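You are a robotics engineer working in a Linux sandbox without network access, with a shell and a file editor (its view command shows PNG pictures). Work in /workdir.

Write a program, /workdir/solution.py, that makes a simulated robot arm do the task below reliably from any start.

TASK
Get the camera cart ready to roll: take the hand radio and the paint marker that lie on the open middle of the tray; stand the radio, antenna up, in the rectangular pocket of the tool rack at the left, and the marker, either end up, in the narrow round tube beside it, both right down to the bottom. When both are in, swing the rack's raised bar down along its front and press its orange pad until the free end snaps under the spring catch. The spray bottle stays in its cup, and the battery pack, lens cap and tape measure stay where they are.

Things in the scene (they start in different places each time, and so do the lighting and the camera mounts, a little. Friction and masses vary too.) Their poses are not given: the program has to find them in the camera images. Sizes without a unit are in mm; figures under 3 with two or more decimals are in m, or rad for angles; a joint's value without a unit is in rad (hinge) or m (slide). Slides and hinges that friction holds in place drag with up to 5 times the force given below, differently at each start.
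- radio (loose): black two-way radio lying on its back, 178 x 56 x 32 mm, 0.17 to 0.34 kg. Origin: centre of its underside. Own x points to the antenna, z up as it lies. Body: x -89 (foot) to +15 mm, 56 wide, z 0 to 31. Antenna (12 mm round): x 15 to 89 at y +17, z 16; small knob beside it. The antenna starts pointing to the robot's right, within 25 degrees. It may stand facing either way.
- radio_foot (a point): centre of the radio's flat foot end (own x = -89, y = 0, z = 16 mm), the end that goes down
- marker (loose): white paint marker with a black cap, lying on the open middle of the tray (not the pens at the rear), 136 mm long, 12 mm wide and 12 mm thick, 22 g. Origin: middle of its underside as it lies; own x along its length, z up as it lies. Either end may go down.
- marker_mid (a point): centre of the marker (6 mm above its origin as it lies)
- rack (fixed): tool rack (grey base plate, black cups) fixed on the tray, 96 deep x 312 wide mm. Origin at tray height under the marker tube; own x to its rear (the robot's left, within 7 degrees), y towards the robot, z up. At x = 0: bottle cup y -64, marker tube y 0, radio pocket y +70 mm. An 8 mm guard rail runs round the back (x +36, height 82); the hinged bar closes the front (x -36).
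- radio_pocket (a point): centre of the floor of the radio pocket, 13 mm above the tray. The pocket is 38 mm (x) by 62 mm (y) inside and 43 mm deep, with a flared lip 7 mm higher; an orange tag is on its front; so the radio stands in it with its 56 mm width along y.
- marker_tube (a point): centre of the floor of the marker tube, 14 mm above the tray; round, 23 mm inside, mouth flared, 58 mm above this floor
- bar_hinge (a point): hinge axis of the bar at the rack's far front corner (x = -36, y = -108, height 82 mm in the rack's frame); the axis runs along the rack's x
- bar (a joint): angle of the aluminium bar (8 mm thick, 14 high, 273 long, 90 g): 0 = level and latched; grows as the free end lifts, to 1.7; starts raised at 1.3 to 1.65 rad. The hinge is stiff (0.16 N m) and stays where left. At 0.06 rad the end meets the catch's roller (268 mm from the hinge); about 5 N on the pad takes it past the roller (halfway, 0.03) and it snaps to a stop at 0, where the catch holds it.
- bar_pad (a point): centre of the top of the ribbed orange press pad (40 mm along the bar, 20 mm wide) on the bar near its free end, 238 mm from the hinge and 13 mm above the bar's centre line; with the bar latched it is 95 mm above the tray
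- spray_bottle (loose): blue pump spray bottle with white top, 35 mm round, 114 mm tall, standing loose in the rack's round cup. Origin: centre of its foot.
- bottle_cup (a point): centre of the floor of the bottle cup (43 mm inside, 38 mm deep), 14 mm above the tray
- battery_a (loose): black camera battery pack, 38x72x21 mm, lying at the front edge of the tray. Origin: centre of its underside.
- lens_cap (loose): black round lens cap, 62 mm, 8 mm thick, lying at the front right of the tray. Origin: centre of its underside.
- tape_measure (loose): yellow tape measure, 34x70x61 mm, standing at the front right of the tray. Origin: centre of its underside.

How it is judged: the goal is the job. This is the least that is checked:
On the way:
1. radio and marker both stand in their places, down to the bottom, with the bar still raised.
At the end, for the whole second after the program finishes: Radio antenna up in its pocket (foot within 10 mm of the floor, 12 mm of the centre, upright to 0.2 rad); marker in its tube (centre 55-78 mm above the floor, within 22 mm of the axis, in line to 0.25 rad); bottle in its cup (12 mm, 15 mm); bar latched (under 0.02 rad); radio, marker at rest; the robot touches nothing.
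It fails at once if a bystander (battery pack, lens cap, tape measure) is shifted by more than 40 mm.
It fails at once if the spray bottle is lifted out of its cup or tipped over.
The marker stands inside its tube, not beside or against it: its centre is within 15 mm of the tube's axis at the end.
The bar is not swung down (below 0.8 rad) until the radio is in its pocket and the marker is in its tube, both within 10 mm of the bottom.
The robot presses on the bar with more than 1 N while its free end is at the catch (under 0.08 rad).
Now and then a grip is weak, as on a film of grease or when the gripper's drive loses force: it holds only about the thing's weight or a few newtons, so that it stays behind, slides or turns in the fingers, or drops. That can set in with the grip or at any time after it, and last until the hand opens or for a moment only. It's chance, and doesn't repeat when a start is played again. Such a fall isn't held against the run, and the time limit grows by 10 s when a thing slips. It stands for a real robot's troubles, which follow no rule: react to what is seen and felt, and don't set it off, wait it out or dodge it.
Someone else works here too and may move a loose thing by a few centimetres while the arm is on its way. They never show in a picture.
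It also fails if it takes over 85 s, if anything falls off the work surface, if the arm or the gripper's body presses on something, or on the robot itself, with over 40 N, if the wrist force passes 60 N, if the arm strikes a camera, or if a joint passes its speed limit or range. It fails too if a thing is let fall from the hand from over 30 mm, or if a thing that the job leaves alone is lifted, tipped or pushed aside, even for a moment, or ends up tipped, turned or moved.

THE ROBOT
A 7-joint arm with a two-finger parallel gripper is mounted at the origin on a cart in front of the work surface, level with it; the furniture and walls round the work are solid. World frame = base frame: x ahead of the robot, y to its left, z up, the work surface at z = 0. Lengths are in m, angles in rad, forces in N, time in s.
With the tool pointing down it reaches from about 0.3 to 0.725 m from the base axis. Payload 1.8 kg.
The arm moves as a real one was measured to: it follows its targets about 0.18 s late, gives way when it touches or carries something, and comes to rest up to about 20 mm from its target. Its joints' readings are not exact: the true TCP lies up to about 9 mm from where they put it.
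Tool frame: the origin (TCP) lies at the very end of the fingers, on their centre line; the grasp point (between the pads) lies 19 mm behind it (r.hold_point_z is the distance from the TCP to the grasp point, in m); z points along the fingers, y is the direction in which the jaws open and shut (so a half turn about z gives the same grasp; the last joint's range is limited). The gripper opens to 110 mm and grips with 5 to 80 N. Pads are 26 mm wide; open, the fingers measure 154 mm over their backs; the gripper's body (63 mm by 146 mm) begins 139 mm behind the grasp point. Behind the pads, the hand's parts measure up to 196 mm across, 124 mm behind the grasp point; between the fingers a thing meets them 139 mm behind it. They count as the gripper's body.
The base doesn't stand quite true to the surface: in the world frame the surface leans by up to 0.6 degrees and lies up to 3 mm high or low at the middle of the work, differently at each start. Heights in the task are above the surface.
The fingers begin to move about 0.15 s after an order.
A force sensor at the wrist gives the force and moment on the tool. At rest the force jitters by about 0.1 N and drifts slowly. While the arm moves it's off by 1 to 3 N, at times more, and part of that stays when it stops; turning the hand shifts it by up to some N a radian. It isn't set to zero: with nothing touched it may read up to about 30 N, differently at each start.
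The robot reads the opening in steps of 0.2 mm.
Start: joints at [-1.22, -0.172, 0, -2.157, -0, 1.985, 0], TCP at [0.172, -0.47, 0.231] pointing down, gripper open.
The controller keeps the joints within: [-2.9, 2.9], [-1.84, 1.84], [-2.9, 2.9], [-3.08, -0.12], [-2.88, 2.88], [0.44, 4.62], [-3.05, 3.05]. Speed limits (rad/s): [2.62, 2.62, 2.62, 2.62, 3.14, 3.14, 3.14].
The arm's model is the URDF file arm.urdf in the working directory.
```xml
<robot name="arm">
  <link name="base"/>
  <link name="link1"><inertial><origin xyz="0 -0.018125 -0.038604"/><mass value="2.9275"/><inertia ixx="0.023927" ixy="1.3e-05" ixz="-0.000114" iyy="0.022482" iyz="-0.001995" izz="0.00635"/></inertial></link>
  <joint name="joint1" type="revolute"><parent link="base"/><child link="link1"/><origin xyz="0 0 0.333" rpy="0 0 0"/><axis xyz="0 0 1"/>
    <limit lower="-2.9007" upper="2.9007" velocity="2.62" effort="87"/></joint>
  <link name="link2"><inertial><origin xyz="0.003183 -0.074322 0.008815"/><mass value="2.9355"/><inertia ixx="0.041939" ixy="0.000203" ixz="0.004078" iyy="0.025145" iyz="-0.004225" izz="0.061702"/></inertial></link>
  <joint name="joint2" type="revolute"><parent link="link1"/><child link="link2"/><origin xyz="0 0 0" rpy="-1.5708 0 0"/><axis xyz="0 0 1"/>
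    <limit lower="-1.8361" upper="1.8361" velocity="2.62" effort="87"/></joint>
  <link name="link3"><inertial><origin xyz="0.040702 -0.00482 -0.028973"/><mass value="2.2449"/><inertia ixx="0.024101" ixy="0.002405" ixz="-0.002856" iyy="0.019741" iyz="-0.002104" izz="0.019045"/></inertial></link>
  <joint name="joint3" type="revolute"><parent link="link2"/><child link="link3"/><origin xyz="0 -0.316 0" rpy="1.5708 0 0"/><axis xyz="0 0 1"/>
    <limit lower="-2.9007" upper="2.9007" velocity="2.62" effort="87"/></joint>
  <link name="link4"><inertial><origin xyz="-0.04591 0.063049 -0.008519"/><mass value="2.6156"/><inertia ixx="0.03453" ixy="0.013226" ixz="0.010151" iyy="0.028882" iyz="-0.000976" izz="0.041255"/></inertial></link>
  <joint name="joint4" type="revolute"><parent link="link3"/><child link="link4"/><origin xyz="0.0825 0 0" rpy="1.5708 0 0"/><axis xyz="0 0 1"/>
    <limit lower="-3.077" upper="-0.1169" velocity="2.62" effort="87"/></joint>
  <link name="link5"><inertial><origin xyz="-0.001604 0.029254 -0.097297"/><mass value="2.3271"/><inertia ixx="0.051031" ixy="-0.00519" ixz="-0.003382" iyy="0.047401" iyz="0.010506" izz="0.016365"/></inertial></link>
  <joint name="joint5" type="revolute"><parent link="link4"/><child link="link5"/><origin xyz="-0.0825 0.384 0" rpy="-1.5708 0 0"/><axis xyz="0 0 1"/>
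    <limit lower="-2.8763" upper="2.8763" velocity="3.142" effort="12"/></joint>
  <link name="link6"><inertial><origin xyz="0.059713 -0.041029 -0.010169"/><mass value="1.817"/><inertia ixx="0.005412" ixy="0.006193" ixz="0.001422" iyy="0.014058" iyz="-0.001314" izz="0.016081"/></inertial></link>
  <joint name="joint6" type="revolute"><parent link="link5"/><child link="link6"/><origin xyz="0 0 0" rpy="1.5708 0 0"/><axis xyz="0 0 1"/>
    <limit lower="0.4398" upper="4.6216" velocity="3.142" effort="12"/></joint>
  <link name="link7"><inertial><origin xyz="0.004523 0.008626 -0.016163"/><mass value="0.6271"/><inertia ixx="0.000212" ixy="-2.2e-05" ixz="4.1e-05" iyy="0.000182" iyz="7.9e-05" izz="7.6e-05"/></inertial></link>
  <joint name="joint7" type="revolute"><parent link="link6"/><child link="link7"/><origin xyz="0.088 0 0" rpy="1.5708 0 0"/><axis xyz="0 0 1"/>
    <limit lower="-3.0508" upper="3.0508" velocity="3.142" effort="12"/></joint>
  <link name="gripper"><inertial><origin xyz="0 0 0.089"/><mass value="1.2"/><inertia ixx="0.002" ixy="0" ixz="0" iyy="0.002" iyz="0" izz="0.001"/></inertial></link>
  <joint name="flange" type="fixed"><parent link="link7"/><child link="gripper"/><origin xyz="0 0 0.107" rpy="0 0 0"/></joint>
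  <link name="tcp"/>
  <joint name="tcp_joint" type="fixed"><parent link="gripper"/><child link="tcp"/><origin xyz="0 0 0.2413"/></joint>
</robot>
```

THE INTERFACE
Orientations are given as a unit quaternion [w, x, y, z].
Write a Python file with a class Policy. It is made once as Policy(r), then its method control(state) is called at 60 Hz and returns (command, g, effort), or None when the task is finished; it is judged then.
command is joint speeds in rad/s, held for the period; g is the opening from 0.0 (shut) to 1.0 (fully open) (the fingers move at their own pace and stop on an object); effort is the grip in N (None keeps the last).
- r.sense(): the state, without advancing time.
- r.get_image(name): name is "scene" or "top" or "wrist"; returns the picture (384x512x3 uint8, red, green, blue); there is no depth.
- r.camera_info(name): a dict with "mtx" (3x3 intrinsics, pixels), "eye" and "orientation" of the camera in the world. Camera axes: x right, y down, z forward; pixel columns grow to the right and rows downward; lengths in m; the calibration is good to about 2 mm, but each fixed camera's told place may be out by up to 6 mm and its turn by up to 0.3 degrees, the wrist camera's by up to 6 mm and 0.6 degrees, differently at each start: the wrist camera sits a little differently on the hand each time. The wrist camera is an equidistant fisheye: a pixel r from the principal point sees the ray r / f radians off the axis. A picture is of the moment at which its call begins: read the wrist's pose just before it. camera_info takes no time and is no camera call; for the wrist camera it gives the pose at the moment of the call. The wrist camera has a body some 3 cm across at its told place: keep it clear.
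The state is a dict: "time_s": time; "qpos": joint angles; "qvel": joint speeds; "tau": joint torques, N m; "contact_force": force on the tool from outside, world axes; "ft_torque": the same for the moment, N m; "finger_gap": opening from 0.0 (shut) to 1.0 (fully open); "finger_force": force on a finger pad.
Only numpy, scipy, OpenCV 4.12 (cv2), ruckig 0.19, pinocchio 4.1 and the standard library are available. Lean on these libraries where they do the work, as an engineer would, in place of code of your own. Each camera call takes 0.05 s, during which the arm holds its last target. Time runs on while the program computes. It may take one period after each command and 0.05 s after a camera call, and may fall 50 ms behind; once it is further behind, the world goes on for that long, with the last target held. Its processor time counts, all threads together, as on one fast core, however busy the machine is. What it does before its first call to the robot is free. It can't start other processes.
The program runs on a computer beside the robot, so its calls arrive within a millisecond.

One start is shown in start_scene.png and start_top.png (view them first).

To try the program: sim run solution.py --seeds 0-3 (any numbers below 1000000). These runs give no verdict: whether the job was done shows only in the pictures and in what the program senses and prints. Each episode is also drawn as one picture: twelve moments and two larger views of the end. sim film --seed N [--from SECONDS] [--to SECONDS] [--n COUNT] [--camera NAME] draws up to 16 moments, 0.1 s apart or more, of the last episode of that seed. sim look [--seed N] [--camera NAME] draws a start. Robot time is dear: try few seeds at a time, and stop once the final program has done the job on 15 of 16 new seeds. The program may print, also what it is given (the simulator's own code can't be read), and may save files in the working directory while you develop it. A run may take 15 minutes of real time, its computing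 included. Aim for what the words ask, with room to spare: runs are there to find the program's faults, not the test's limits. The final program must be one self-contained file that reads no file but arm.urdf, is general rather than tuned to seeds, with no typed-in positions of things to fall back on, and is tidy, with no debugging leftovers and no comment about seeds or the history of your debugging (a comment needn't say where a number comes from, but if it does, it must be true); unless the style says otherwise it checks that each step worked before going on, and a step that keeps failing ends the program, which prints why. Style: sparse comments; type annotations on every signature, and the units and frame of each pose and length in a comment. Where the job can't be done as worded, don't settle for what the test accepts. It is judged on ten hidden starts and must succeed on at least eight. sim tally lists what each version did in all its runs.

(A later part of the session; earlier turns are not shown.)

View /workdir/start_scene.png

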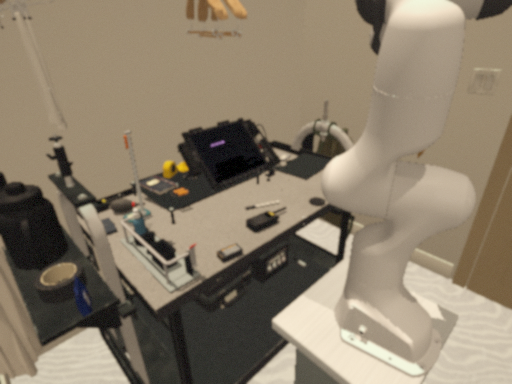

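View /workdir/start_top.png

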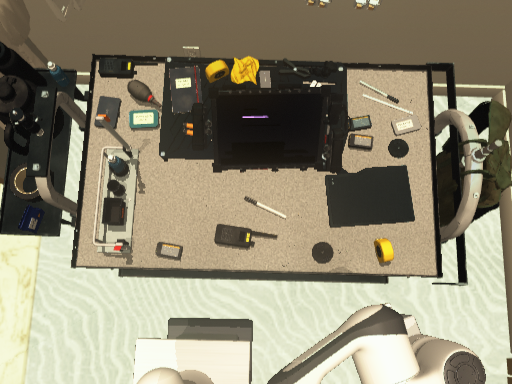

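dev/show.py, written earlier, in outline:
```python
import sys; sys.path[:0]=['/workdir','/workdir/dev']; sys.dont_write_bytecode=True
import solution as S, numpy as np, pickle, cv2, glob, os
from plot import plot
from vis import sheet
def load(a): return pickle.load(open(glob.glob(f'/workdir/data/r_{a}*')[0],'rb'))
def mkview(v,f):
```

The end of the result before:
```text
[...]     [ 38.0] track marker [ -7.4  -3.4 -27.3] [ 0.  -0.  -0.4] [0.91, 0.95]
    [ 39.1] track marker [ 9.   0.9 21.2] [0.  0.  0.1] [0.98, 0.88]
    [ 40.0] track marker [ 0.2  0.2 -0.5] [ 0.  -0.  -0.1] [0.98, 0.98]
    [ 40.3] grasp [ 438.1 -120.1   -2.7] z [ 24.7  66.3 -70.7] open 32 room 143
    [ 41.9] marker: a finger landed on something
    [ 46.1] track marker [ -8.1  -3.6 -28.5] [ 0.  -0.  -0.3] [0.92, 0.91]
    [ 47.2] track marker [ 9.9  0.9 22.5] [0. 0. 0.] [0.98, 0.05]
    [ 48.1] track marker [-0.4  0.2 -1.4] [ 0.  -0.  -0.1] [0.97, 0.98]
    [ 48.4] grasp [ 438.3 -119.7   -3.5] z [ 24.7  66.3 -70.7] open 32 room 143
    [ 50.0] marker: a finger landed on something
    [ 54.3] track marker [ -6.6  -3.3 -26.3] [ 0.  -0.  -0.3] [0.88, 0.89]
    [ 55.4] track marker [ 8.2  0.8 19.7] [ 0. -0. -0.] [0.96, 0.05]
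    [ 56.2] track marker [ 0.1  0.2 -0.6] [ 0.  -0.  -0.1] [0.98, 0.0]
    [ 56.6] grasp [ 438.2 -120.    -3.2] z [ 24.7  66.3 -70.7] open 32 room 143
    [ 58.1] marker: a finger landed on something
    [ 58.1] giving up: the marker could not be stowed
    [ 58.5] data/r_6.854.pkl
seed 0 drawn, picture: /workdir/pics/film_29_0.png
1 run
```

```bash
cd /workdir; python3 dev/show.py 6.854 'range(3,15)'
```

View /tmp/a.png

View /tmp/b.png

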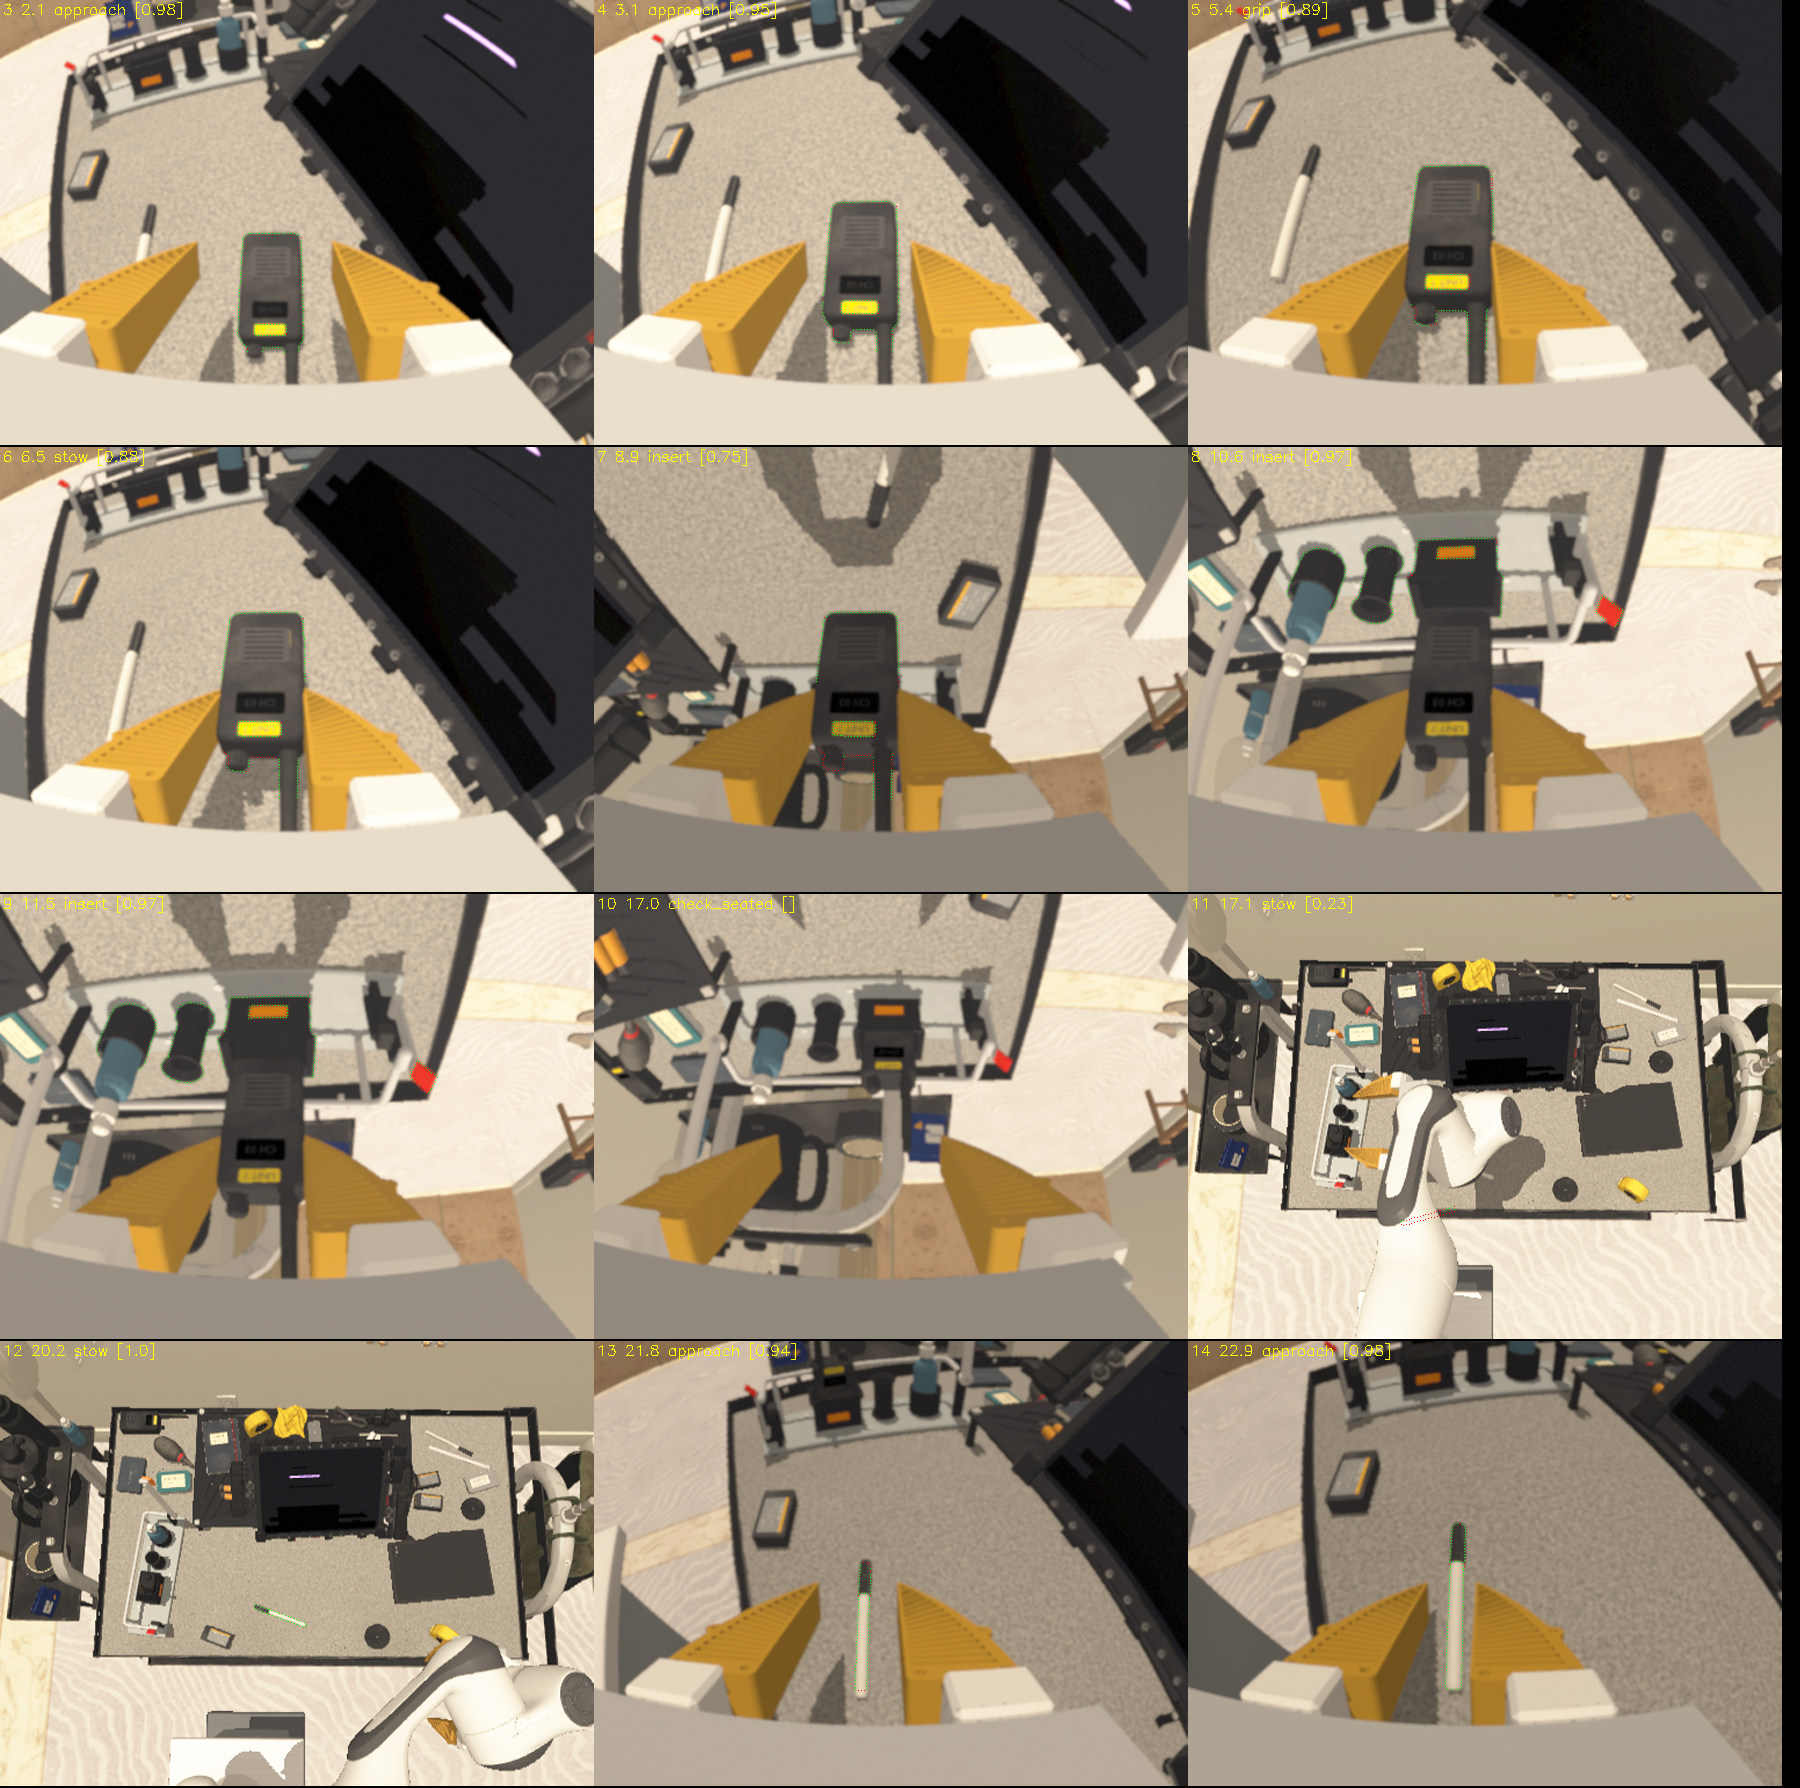

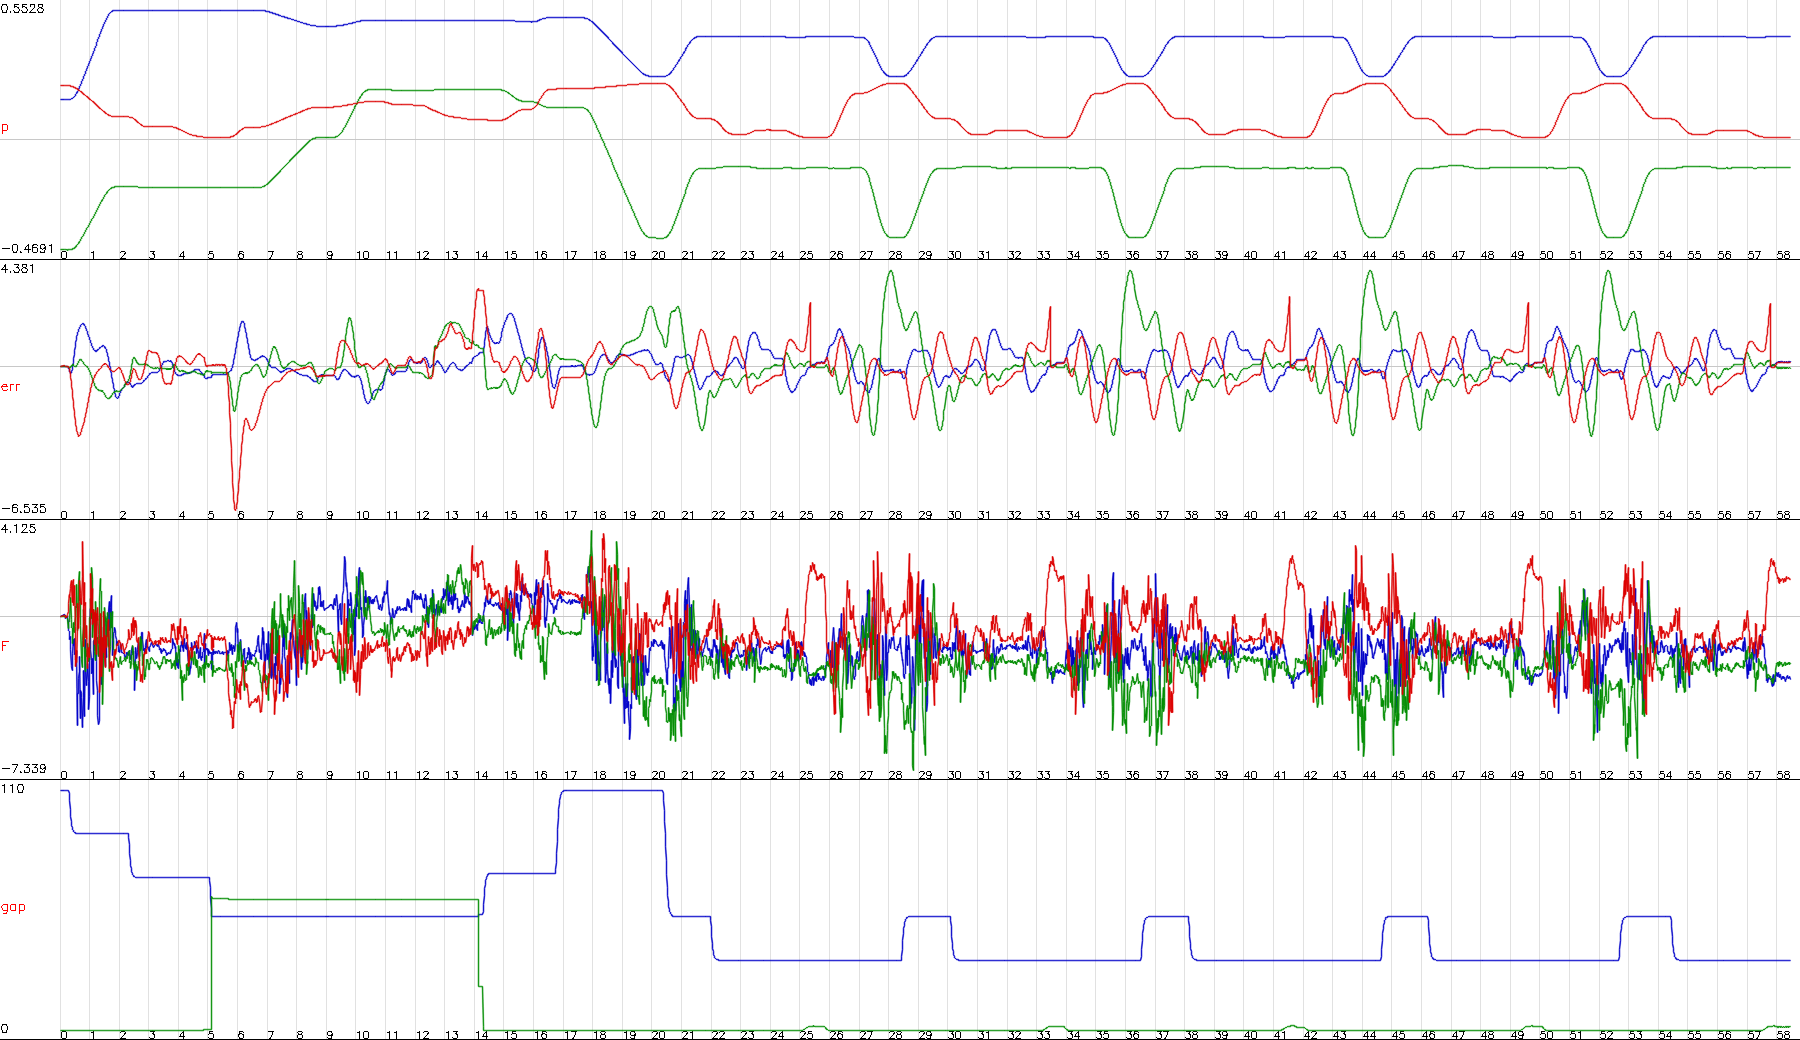

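```bash
cd /workdir; cat > dev/zoom.py <<'E'
from show import *
L=[]
for a in sys.argv[1:]:
    n,k,*b=a.split(':'); log,views,fits,txt=load(n); u0,v0,u1,v1=map(int,b) if b else (165,130,275,310); z=4
    L.append(render(views,fits,int(k),z)[v0*z:v1*z,u0*z:u1*z])
sheet(L,'/tmp/a.png')
E
sed -i 's/int(z>1.9)/int(z>1.9)/' dev/show.py; python3 dev/zoom.py 6.854:4 6.854:5 6.854:6 6.854:7 6.854:13 6.854:14 6.854:10:140:70:360:250
```

View /tmp/a.png

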